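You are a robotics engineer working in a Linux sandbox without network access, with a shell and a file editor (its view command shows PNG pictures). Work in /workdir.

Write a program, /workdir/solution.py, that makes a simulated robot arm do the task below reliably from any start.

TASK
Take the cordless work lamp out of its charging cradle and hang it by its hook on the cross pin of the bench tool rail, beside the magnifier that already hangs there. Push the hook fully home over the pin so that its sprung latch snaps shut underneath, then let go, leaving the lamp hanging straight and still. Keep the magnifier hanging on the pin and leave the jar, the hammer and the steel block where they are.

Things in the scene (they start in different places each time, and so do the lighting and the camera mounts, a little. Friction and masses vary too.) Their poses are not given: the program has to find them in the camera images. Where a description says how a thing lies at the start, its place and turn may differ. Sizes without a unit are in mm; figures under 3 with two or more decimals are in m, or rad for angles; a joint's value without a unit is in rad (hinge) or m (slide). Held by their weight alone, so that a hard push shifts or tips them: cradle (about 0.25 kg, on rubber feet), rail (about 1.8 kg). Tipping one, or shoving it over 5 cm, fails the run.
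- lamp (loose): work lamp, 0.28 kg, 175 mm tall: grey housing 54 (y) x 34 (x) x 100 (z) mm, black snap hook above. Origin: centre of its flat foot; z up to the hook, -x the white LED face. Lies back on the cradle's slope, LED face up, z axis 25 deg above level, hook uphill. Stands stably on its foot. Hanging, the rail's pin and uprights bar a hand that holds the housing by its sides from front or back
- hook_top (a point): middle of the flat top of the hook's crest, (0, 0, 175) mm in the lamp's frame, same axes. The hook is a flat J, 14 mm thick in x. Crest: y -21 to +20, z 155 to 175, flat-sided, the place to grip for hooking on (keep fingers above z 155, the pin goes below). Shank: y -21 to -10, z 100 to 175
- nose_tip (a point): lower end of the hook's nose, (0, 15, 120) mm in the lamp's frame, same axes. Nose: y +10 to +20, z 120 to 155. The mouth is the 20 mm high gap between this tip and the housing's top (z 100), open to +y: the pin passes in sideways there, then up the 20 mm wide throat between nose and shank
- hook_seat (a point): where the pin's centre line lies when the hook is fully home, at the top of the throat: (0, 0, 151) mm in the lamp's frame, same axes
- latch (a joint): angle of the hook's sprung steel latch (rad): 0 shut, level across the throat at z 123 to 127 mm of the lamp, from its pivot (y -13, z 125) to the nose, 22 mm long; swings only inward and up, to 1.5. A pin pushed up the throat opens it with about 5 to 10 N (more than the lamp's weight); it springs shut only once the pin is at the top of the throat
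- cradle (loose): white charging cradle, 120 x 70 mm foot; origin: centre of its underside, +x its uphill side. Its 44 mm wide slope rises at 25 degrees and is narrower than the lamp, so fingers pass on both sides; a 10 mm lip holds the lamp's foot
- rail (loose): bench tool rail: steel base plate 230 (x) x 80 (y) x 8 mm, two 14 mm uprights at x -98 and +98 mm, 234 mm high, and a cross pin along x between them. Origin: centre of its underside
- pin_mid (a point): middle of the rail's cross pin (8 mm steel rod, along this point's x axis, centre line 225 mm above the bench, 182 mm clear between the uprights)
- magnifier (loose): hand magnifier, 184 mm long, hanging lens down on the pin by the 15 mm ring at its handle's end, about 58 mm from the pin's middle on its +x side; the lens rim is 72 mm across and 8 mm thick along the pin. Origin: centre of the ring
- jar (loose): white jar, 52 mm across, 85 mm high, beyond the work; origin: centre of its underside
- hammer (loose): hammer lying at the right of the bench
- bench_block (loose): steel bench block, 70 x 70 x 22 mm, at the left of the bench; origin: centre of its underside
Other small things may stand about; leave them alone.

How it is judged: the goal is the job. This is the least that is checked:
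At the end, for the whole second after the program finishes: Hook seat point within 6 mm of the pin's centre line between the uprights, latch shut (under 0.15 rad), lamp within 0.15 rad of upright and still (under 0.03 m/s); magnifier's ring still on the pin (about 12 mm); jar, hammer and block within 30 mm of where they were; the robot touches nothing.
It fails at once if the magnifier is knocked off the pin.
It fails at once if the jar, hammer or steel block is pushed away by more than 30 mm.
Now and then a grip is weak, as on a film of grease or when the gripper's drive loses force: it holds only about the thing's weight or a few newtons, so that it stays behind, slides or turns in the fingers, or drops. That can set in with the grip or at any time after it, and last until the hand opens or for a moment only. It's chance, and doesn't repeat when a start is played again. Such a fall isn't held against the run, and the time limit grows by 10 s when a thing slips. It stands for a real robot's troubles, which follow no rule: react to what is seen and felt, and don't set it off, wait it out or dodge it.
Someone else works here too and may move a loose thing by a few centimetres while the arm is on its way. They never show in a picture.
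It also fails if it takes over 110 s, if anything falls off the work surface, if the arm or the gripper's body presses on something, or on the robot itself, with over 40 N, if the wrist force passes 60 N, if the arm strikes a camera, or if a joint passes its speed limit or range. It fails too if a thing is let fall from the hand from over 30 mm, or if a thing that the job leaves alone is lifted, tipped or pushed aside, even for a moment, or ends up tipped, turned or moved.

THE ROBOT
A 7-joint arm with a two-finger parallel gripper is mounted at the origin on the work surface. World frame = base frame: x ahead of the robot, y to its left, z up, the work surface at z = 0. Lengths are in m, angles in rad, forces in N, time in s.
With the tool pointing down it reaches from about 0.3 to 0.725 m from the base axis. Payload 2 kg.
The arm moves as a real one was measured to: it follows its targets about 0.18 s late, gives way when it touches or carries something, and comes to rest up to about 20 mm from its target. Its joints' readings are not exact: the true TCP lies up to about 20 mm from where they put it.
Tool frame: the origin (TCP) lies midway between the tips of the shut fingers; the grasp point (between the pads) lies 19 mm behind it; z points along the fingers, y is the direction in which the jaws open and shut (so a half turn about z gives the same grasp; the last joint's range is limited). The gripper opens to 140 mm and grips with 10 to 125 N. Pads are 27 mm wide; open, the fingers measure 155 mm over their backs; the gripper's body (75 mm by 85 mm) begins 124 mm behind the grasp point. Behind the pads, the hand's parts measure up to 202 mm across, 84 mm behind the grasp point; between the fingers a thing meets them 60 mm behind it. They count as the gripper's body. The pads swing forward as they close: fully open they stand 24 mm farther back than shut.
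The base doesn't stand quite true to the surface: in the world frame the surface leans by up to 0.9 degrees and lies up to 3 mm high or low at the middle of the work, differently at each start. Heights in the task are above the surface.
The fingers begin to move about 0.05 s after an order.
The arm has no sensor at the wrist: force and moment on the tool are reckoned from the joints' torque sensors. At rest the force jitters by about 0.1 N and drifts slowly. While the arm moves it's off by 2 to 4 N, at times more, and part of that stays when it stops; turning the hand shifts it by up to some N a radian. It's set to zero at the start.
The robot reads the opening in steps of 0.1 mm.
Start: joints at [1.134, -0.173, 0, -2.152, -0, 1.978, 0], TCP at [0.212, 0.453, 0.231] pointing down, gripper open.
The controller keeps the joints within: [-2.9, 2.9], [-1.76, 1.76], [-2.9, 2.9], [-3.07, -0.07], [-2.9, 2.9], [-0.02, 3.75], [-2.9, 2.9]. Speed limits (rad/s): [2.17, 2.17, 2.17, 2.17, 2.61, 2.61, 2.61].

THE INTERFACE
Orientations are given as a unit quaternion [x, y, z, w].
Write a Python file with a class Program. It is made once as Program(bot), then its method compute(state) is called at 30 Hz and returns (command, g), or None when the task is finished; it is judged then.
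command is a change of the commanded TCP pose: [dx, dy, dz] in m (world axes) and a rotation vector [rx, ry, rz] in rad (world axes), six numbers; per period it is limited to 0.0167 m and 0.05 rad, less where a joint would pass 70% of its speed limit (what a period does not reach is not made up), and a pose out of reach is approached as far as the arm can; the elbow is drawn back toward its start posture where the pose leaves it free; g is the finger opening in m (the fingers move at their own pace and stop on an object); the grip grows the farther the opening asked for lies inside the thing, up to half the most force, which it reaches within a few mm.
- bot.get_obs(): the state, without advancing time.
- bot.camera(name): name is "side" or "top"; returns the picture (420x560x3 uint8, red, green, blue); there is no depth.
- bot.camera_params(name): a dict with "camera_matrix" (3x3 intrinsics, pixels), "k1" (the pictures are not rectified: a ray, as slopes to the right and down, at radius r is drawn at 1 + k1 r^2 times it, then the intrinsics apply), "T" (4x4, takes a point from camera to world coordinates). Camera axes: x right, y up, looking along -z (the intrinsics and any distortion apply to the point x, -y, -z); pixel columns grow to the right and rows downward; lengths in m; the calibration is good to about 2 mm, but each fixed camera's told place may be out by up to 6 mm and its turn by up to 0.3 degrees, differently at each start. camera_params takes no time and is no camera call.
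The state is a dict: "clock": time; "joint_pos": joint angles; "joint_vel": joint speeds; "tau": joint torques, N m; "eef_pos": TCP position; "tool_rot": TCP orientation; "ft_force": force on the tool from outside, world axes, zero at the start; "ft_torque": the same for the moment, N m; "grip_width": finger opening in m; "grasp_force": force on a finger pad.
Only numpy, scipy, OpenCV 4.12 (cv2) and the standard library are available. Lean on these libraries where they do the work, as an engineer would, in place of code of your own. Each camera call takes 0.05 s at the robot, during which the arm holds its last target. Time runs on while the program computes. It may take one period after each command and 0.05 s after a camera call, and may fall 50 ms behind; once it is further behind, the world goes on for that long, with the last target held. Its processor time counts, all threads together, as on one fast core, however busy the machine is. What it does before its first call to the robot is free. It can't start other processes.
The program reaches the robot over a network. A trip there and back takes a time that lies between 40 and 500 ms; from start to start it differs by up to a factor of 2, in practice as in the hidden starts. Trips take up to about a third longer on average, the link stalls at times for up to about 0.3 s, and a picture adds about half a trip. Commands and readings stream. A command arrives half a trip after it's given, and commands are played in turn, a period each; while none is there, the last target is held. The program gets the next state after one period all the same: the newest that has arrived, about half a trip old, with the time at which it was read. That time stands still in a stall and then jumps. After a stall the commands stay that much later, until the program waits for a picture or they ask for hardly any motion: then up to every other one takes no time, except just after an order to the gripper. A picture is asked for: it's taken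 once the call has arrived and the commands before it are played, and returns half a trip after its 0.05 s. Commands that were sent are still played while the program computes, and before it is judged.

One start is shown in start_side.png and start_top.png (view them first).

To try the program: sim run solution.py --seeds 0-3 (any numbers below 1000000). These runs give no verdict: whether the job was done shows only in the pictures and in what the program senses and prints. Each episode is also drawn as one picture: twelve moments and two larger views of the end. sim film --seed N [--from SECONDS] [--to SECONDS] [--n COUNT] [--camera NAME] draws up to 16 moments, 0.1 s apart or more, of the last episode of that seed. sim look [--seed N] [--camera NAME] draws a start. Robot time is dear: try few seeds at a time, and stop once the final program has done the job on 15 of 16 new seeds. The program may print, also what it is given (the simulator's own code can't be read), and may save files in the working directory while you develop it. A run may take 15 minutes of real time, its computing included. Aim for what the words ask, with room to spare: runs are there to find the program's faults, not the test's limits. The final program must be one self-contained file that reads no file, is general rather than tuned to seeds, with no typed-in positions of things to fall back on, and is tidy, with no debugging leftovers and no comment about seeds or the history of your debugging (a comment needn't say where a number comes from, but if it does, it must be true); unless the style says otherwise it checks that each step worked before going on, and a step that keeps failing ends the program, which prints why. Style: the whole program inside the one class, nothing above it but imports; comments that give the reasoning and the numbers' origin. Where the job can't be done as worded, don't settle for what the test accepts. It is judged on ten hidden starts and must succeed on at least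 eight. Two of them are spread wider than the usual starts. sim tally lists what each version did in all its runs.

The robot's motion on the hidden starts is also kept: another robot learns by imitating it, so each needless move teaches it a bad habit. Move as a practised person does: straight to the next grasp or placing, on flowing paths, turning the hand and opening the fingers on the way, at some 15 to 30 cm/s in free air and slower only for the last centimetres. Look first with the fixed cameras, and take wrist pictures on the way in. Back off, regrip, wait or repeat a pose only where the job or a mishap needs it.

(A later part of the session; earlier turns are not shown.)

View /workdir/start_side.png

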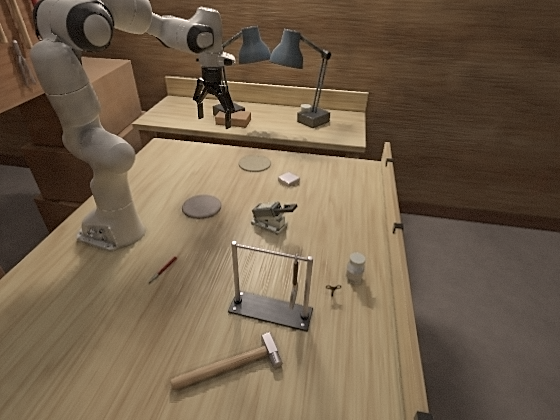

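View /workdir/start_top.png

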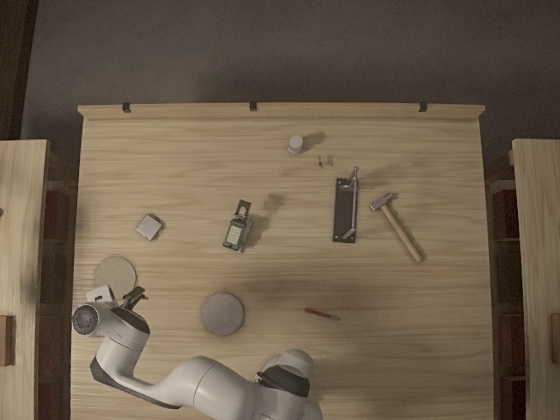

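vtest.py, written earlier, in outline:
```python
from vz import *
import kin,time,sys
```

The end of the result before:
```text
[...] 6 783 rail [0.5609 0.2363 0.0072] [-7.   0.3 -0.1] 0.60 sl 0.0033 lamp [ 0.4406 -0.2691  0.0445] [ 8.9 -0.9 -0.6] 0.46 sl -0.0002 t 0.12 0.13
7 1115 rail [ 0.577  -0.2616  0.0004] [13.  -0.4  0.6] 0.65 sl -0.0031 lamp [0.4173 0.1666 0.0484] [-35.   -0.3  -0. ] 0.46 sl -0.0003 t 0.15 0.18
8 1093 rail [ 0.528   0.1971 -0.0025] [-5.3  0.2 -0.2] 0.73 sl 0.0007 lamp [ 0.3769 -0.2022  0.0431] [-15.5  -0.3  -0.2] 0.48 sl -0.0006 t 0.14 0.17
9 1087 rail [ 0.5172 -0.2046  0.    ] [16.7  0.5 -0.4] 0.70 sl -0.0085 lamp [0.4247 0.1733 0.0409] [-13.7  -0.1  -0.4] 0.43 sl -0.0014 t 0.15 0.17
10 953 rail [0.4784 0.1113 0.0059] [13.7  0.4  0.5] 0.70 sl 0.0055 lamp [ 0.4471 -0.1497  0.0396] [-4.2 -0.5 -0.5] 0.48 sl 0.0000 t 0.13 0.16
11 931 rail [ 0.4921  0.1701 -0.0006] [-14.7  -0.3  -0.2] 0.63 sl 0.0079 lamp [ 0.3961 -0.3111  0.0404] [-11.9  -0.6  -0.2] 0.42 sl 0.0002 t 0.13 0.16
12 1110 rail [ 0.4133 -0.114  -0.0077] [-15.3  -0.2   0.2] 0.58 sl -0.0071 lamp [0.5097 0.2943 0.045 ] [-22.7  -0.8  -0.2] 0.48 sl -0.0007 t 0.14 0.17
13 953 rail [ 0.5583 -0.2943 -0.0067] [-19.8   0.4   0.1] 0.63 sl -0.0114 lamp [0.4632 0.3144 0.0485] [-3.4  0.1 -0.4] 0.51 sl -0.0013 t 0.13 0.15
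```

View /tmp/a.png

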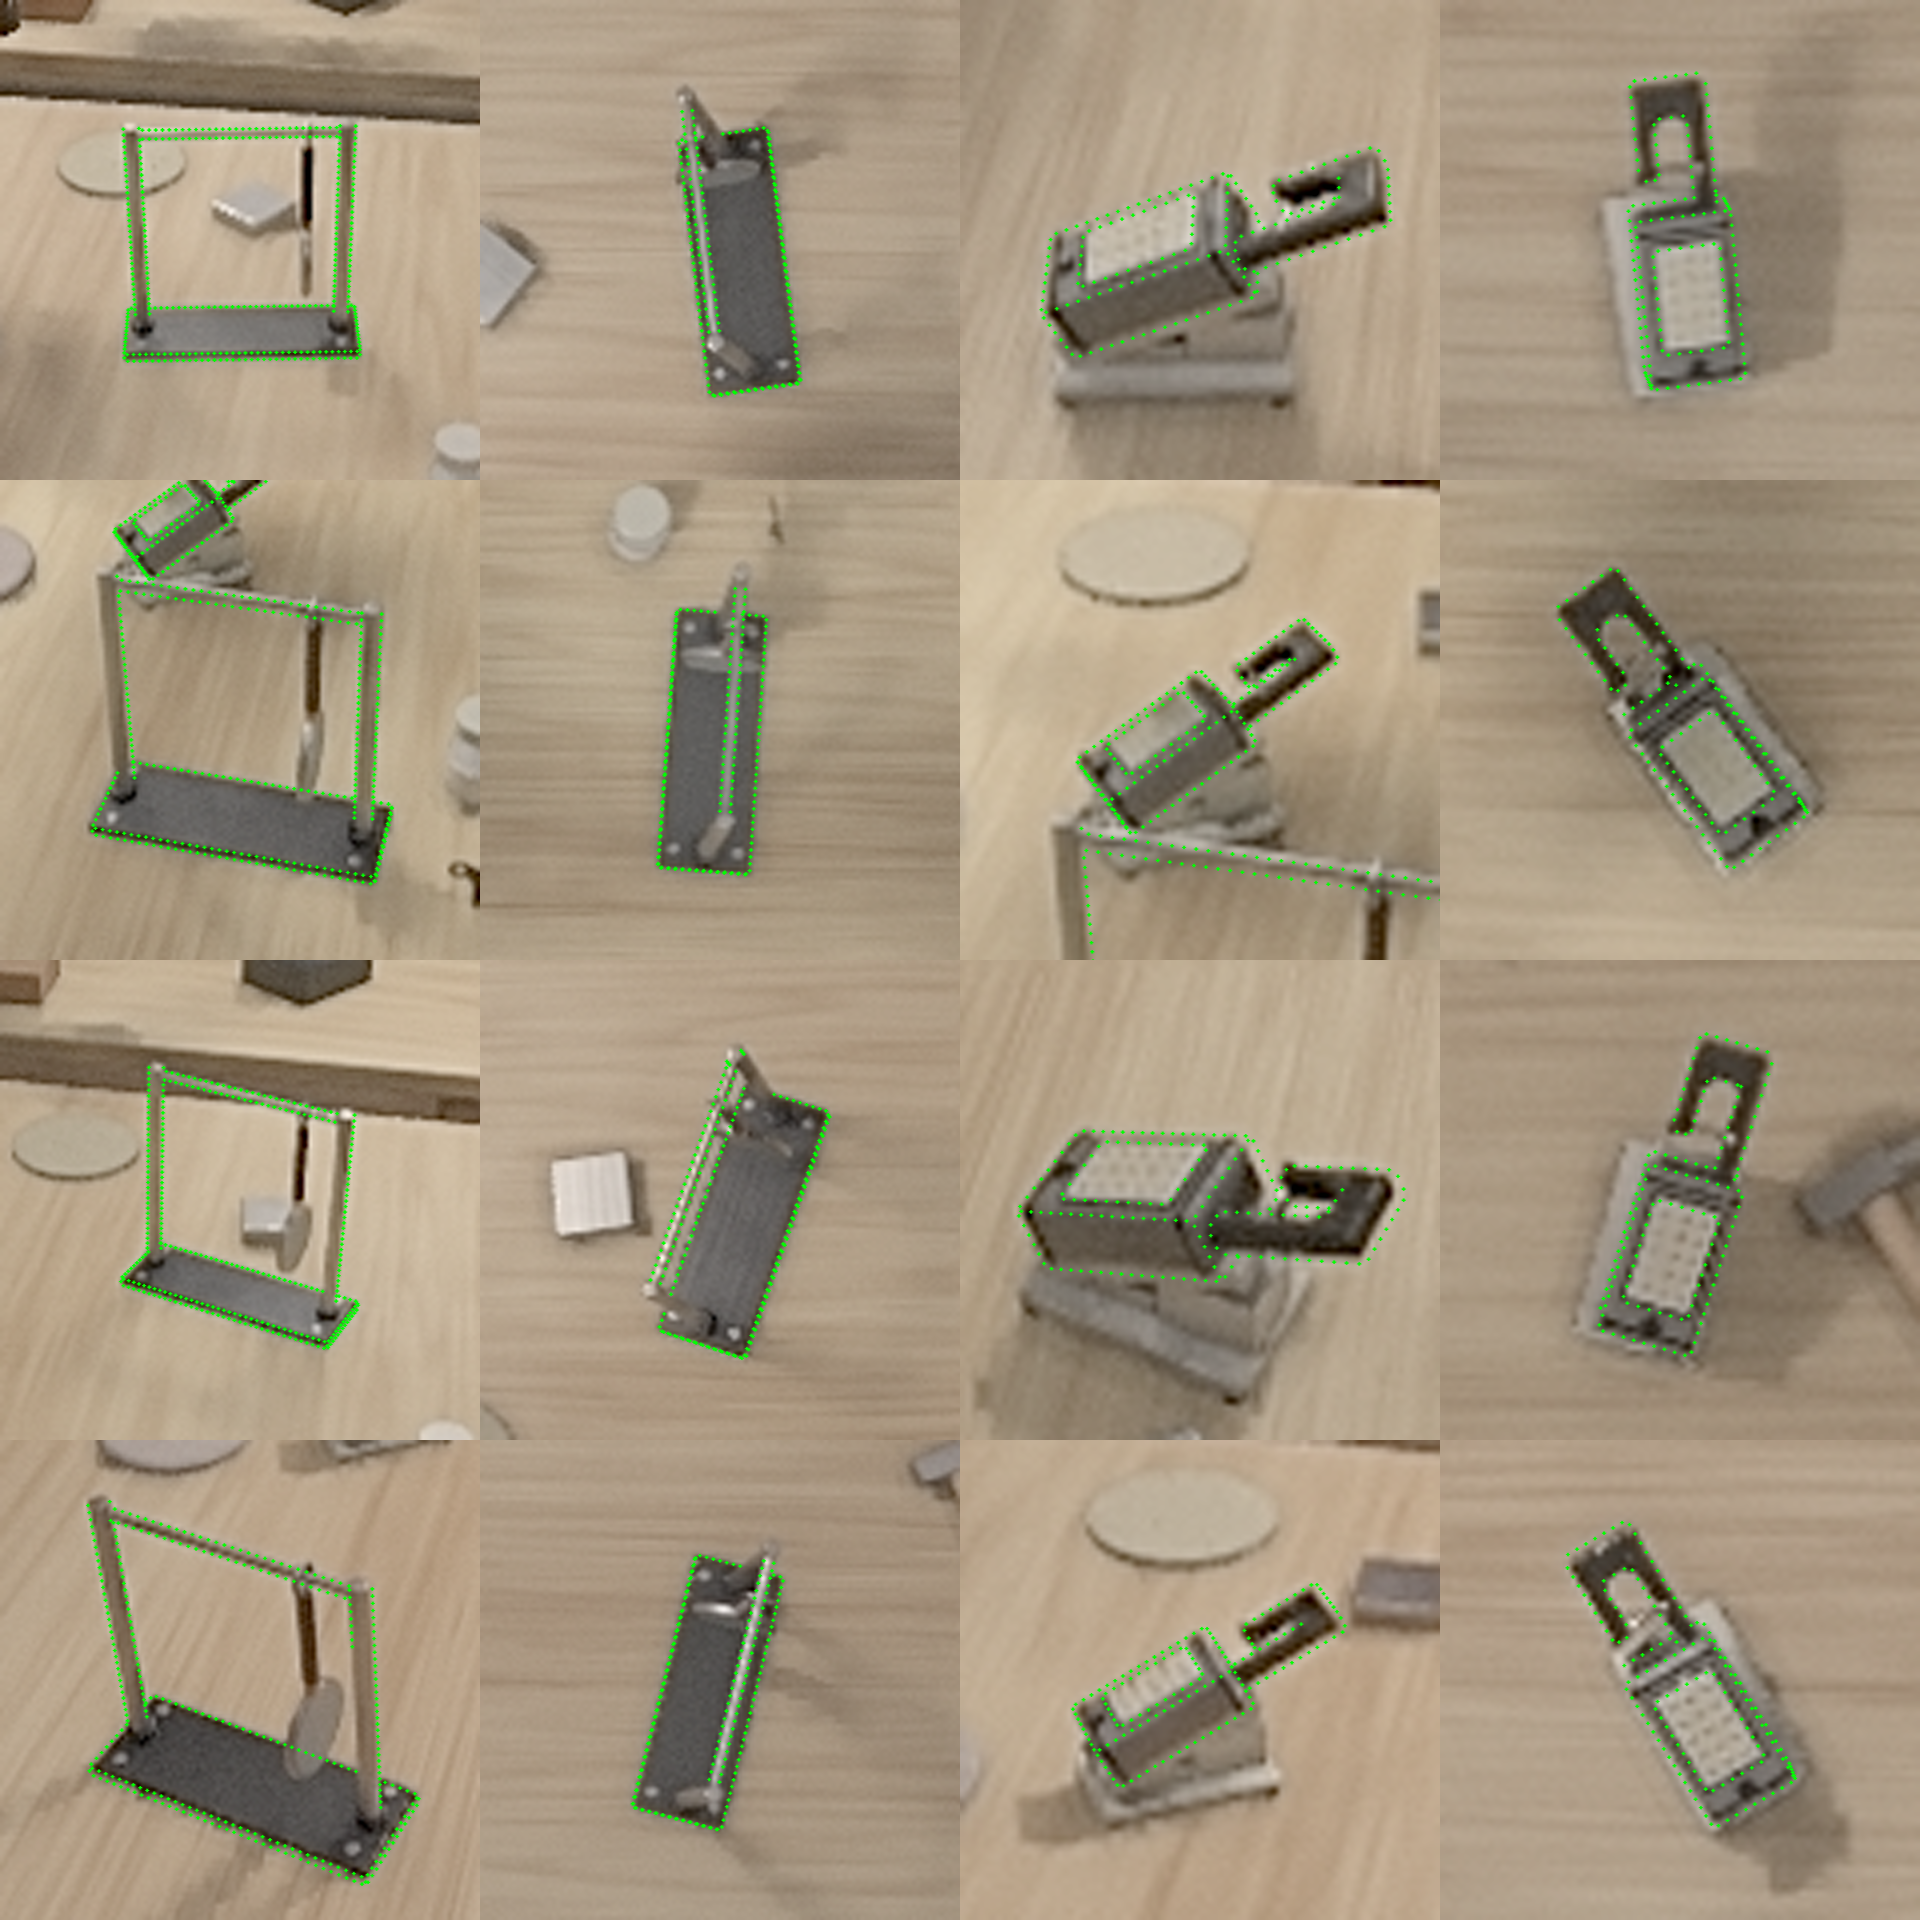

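```bash
cd /workdir; cat > v2.py <<'E'
from vtest import *
pr=Program();F=pickle.load(open('data/fits.pkl','rb'))
acc={};prof={'side':[],'top':[]}
zs=np.arange(185,-10,-.25);us=np.arange(-40,40,.25);U,Z=np.meshgrid(us,zs)
for i,(r,l) in enumerate(F):
    d=load(i)
    for c in ('side','top'):
        v=pr.View(c,d[c][0],d[c+'_p'],r.slide*(c=='top'))
        px=v.project(pr.place(r.pose,[(x,0,.225) for x in np.arange(-.07,.04,.002)]));t=px[-1]-px[0];n=np.array([-t[1],t[0]])/np.linalg.norm(t)
        prof[c].append(v.sample(v.grey,px[:,None]+np.arange(-5,5.01,.1)[:,None]*n).mean(0))
        v=pr.View(c,d[c][0],d[c+'_p'],(r.slide+l.slide)*(c=='top'))
        if c=='side' and l.pose[1,3]>0: continue
        for k,P in {'front':np.stack([np.where(Z>100,-7,-17),U,Z],-1),'side':np.stack([U,np.where(Z>100,-21,-27),Z],-1)}.items():
            if c=='top' and k=='side':continue
            acc.setdefault((c,k),[]).append(cv2.remap(v.grey,v.project(pr.place(l.pose,P/1000)).astype(np.float32),None,cv2.INTER_CUBIC))
ims=[]
for k,a in acc.items():
    im=cv2.cvtColor(np.clip(np.mean(a,0)*170,0,255).astype(np.uint8),cv2.COLOR_GRAY2RGB)
    for z in range(0,181,10):
        for u in range(-30,31,10): cv2.circle(im,((u+40)*4,(185-z)*4),1,(255,0,0) if z%50 else (0,255,0),-1)
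    ims.append(cv2.resize(im,None,fx=1.5,fy=1.5))
sheet(ims,3)
plot(np.arange(-5,5.01,.1),[(c,np.array(prof[c][k:k+7]).T) for c in prof for k in (0,7)],W=900)
ims=[]
for e in (0,1):
  L,P=pickle.load(open(f'data/exp1_{e}.pkl','rb'))
  for j,p in enumerate(P):
    o=p['obs'];T=kin.fk(o['joint_pos']);h=pr.hand_shape(o['grip_width']);V=[pr.View(c,p[c],p[c+'_p'],F[e][0].slide*(c=='top')) for c in ('side','top')]
    bl=[(pr.arm_shape(o['joint_pos']),np.eye(4))];g=np.arange(-.024,.025,.004);sh=pr.grid(g,g,g)
    t=time.process_time()
    s=pr.candidates(h,[T],sh,V,bl,1)[0];f=pr.fit(h,T,np.diag([.01]*3+[.015]*3)**2,V,bl,s)
    print(e,j,pr.gap(T,f.pose)*1e3,np.sqrt(np.diag(f.spread))[:3]*1e3,'%.2f %d %.4f'%(f.score,f.seen,f.slide),time.process_time()-t)
    if e==1 and j in (0,2,3,4,5,7): ims+=[draw(pr,v,[(h,f.pose)],pr.place(T,(0,0,-.09)),60,4,bl) for v in V]
sheet(ims,4,'/tmp/b.png')
E
OMP_NUM_THREADS=1 python3 v2.py
```

View /tmp/a.png

View /tmp/b.png

View /tmp/p.png

```text
0 0 [-12.7217  -1.6473  -4.2753  -2.8134   8.481    6.7527] [1.0945 1.7832 1.4001] 0.43 199 -0.0003 0.0635598730000001
0 1 [-7.6244  5.8483 -8.0179 -0.0001 34.5048 27.8586] [1.48   7.7987 3.5983] 0.42 111 0.0000 0.022193126000000007
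0 2 [  0.8299  12.5388 -14.2945  10.0727   7.5147   8.3733] [0.9034 1.6261 1.1245] 0.31 203 0.0004 0.036094340999999974
0 3 [ 3.922  10.4249 -7.5304 -5.4732 -6.2541 19.1715] [1.559  3.0492 2.3493] 0.33 179 -0.0001 0.02552542899999999
0 4 [ -1.7504  20.377  -17.0591   8.8672   0.7799  19.1697] [1.4994 2.8448 2.2922] 0.30 124 -0.0002 0.022314756000000102
0 5 [ -2.8433   6.5371  -8.7231   9.7727 -20.616    7.9385] [0.8001 0.6633 0.8088] 0.37 314 0.0014 0.04398141100000008
0 6 [ -4.3629   5.9487  -9.8537   4.6364 -14.9792   5.0959] [0.8421 0.6986 0.8888] 0.38 299 0.0011 0.04930475700000003
0 7 [ -7.7242  -0.8202 -12.534    0.2651  -5.9523  -2.3002] [1.0988 0.8687 1.1584] 0.35 307 0.0004 0.043924889999999994
1 0 [-13.1061   4.8393  -8.6858  -1.2422   9.6086  10.0268] [1.1107 1.7806 1.4255] 0.42 198 0.0007 0.03773442399999993
1 1 [-5.3352  2.7864 -8.7711  0.5212 30.6642 28.4038] [1.6895 7.814  3.652 ] 0.41 114 0.0000 0.022092704999999935
1 2 [  1.3549  11.6847 -13.8909  10.9398   6.1141   4.0928] [1.3892 2.4461 1.707 ] 0.27 209 -0.0010 0.037316692999999956
1 3 [ 5.2389  9.0121 -6.0555 -3.3641 -8.2773 13.9746] [1.4448 2.4922 1.8865] 0.28 194 0.0004 0.042975030000000025
1 4 [ -4.1468  24.5643 -20.5908   9.7702  -3.1622  17.3942] [1.4559 2.3893 2.0005] 0.32 136 0.0001 0.023618866999999932
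1 5 [ -1.3877  15.346  -16.1726   7.3208 -12.122   15.4265] [0.7707 0.6582 0.7905] 0.39 315 0.0012 0.04248271900000011
1 6 [ -2.9749  14.8428 -16.5995   6.8686 -13.9375  14.4394] [0.8419 0.6707 0.8654] 0.40 311 0.0011 0.042982090000000195
1 7 [ -7.8046   6.2859 -14.4371  -1.4345  -6.3965  -1.7857] [1.0585 0.7712 1.1565] 0.39 306 0.0002 0.04227913899999991
```

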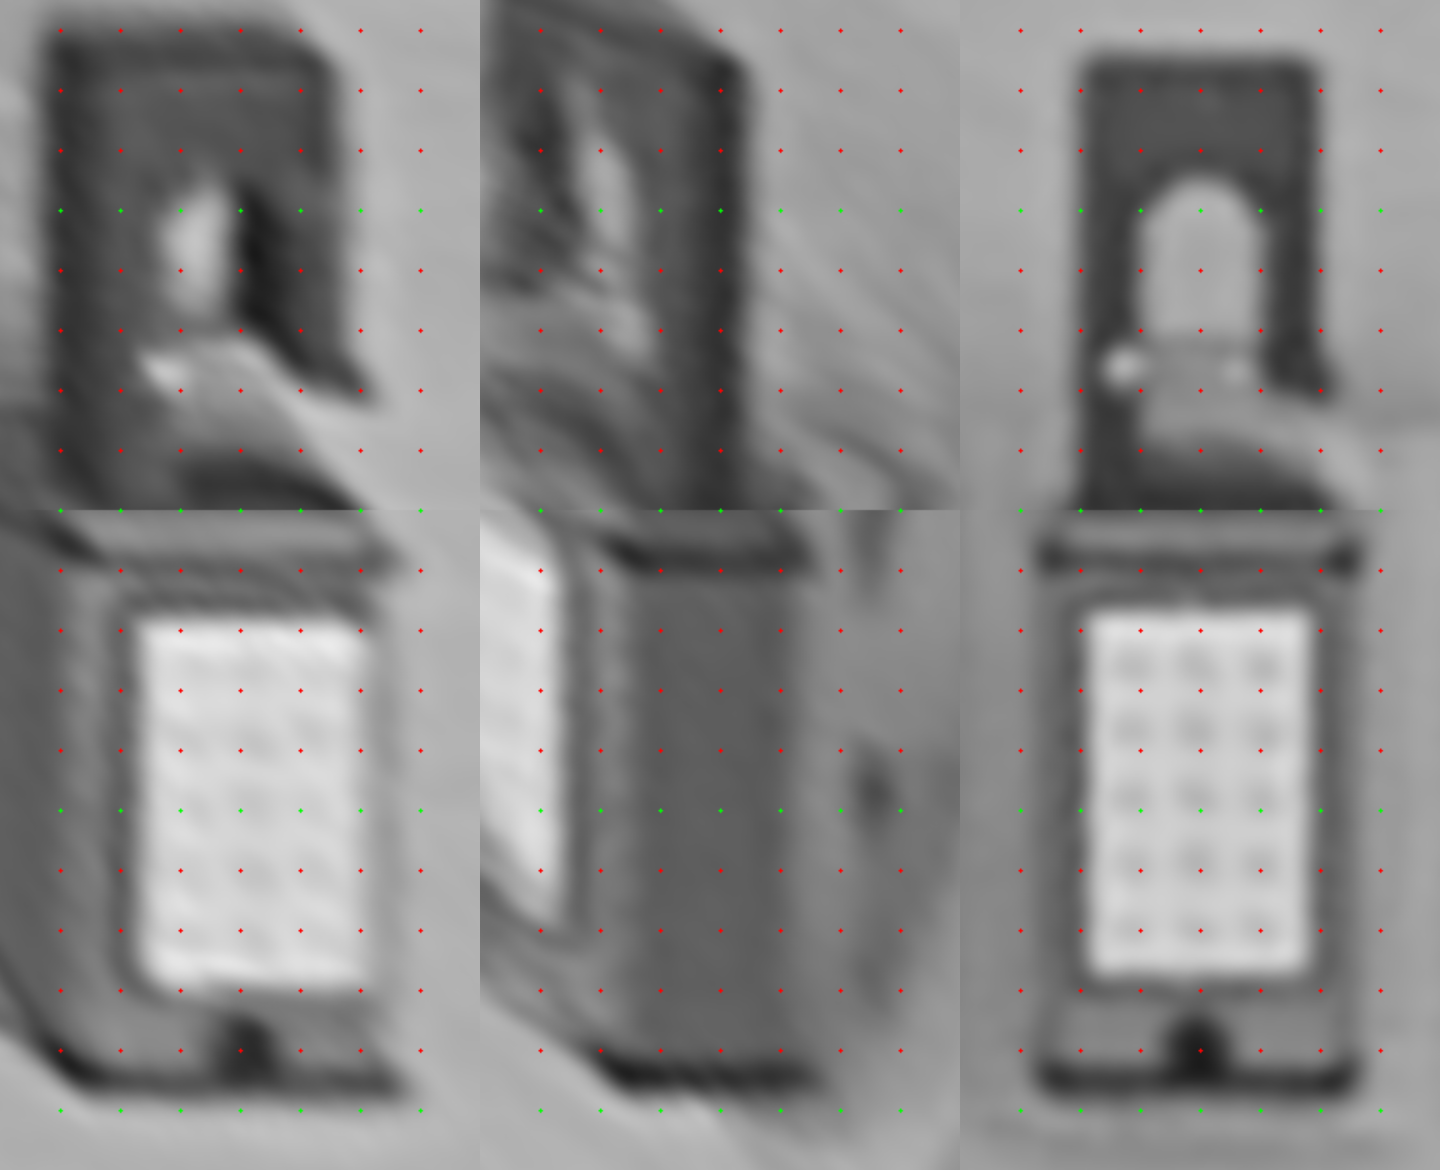

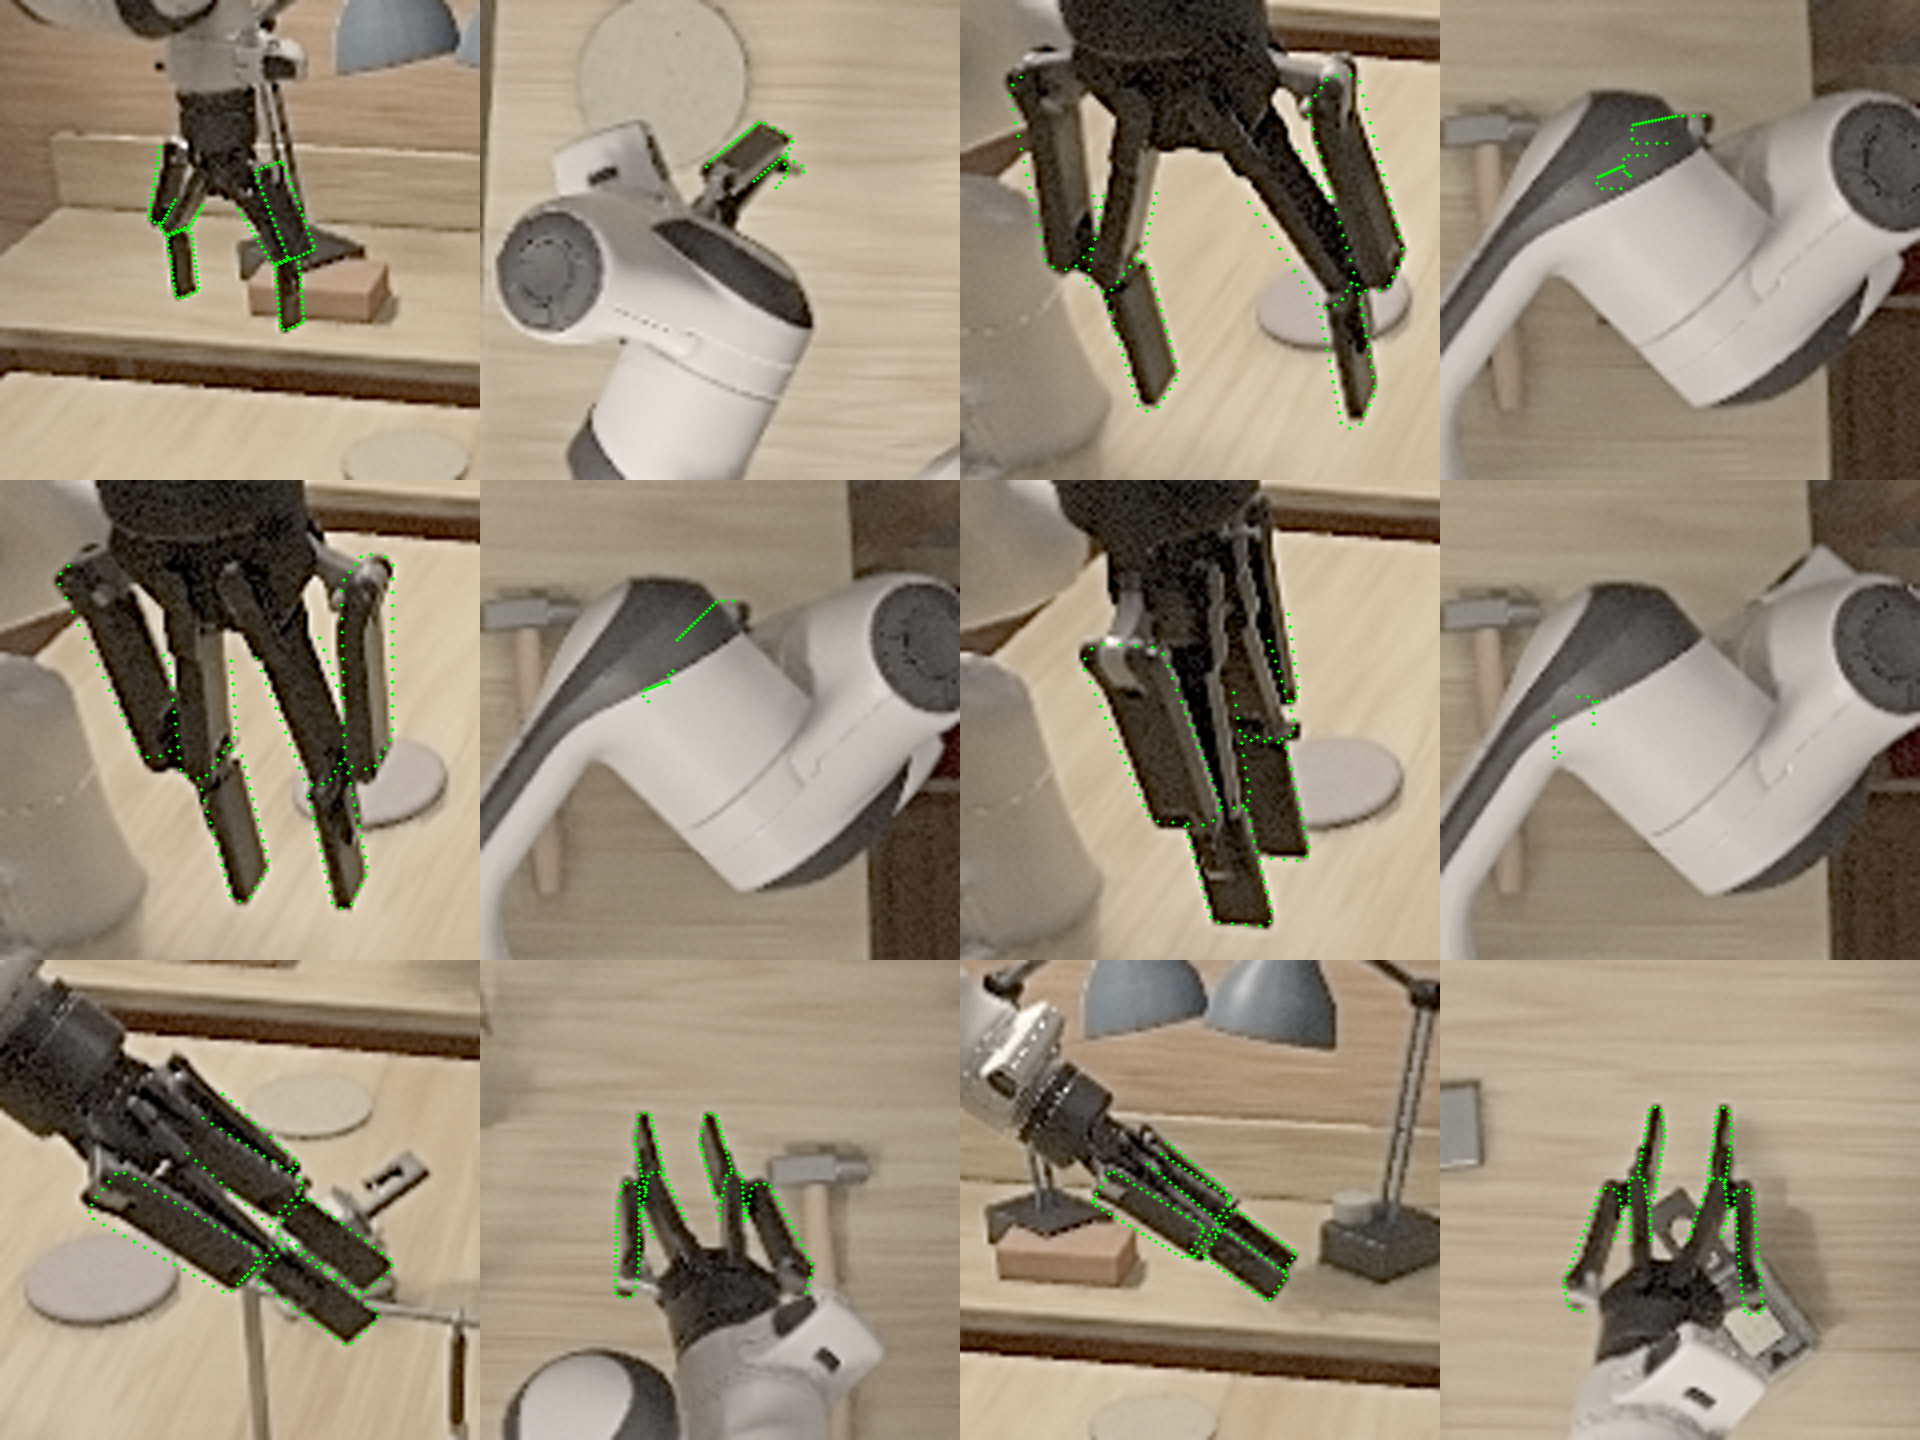

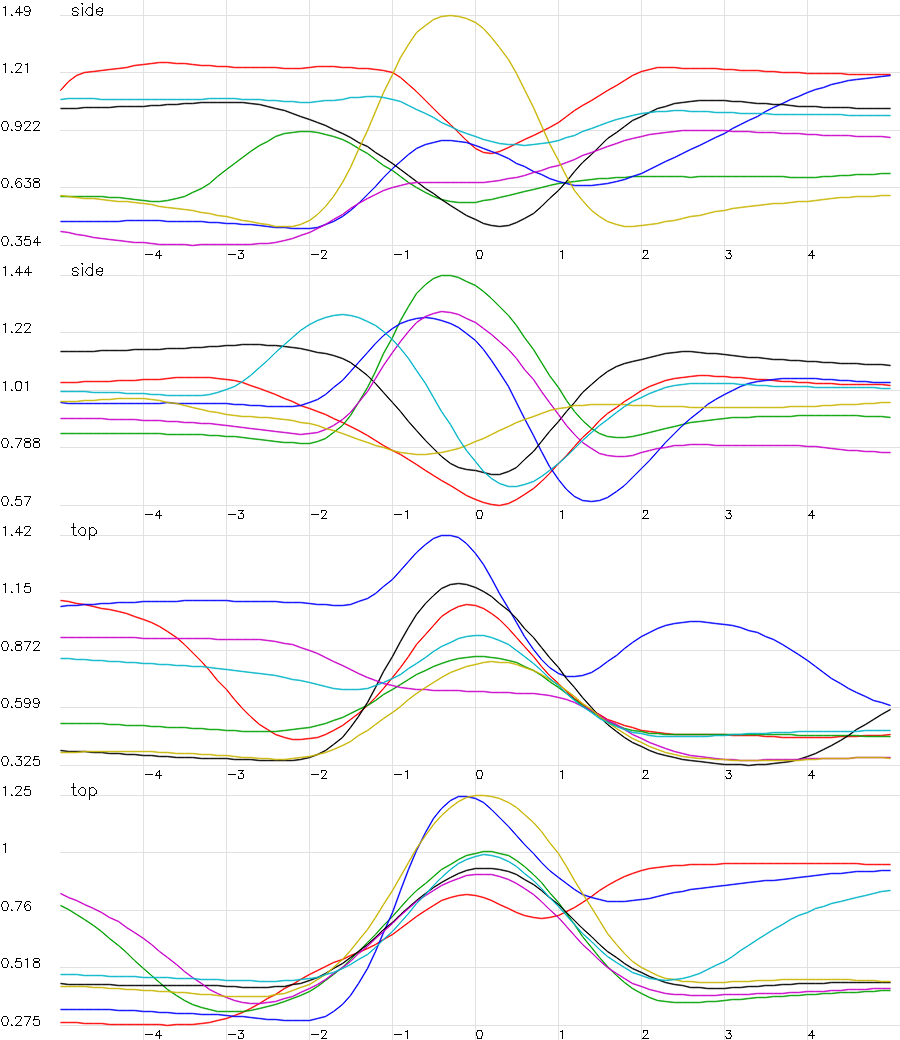

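```bash
cd /workdir; cat > v3.py <<'E'
from vtest import *
pr=Program();F=pickle.load(open('data/fits.pkl','rb'));pr.Shape.STEP=3
def lampS(p):
    hx,hy,z0,z1,kx,ky,kt,px,py,pa,pb,ti=p
    shape = pr.Shape()
    shape.bar((0, z0), (0, z1), hx, hy)
    shape.prism([(-.5-ky, 100), (-ti, 100), (-ti, 155), (ti, 155), (ti, 120), (ky-.5, 120),(ky-.5, kt), (-.5-ky, kt)], kx, sign=1)
    shape.box((0, -15.5, 100), (0, -15.5, 174), kx, 4.5);shape.box((0, 15, 120), (0, 15, 174), kx, 4);shape.box((0, 0, 155), (0, 0, kt), kx, 19)
    panel = np.array([(-px, -py, pa), (-px, py, pa), (-px, py, pb), (-px, -py, pb)], float)
    for a, b in zip(panel, np.roll(panel, -1, 0)): shape.edge(a, b, (-1, 0, 0), (-1, 0, 0), (a + b) / 2 - panel.mean(0), sign=-1)
    return shape
def handS(opening,p):
    px,pt,pl,dz,ix,it,ox,ot,e1,e2,oy,oz,py,iy=p
    shape = pr.Shape();half = 500 * opening;sin = (half - 5.4) / 100;cos = np.sqrt(1 - sin ** 2);tip = 100 * (cos - 1)
    for side in (np.array([1, 1]), np.array([-1, 1])):
        link = np.array([100 * sin, 100 * cos]);inner, outer = np.array([iy, -171.6+dz]), np.array([30.6, -178.1+dz])
        elbow = outer + e1 * np.array([cos, -sin]) + e2 * np.array([sin, cos]);pad = half + py
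        shape.bar(side * (pad, tip - pl), side * (pad, tip), px, pt, sign=1)
        shape.bar(side * inner, side * (inner + link), ix, it, sign=1)
        shape.bar(side * elbow, side * (outer + link+[oy,oz]), ox, ot, sign=1)
    shape.box((0, 0, -243), (0, 0, -160), 30, 35)
    return shape
def opt(f,p):
    p=np.array(p,float);b=f(p);print(b)
    for st in (2,1,1,.5,.5):
        for i in range(len(p)):
            for s in (st,-st):
                q=p.copy();q[i]+=s;v=f(q)
                if v>b: b,p=v,q;break
    print(b,p)
if sys.argv[1]=='l':
    D=[]
    for i,(r,l) in enumerate(F):
        d=load(i);D.append(([pr.View(c,d[c][0],d[c+'_p'],r.slide*(c=='top')) for c in ('side','top')],l.pose))
    def f(p):
        s=lampS(p);return np.mean([pr.fit(s,T,np.diag([.005]*3+[.01,.01,.05])**2,V).score for V,T in D])
    opt(f,[17,27,0,100,7,20.5,175,18,19,20,82,10])
else:
    D=[]
    for e in (0,1):
      L,P=pickle.load(open(f'data/exp1_{e}.pkl','rb'))
      for j,p in enumerate(P):
        o=p['obs'];T=kin.fk(o['joint_pos']);h=pr.hand_shape(o['grip_width']);V=[pr.View(c,p[c],p[c+'_p'],F[e][0].slide*(c=='top')) for c in ('side','top')]
        if j in (1,2,3,4):V=V[:1]
        bl=[(pr.arm_shape(o['joint_pos']),np.eye(4))];g=np.arange(-.024,.025,.004);sh=pr.grid(g,g,g)
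        s=pr.candidates(h,[T],sh,V,bl,1)[0];D.append((V,pr.fit(h,T,np.diag([.01]*3+[.015]*3)**2,V,bl,s).pose,bl,o['grip_width']))
    opt(lambda p:np.mean([pr.fit(handS(w,p),T,np.diag([.01]*3+[.015]*3)**2,V,bl).score for V,T,bl,w in D]),[13.5,3.75,65,0,16,4,12,5,26,18,0,0,3.75,12.7])
E
export OMP_NUM_THREADS=1; python3 v3.py l & python3 v3.py h > /tmp/h.txt; wait; cat /tmp/h.txt
```

```text
0.47728970545300775
0.5927485943487275 [ 14.   26.    1.5  99.    5.5  19.5 173.   18.5  18.   24.5  84.5  11. ]
0.45234319175290855
0.568758382281593 [12.    3.25 67.    4.   13.    4.5  11.    5.5  22.   16.   -0.5   1.5   3.75 13.2 ]
```

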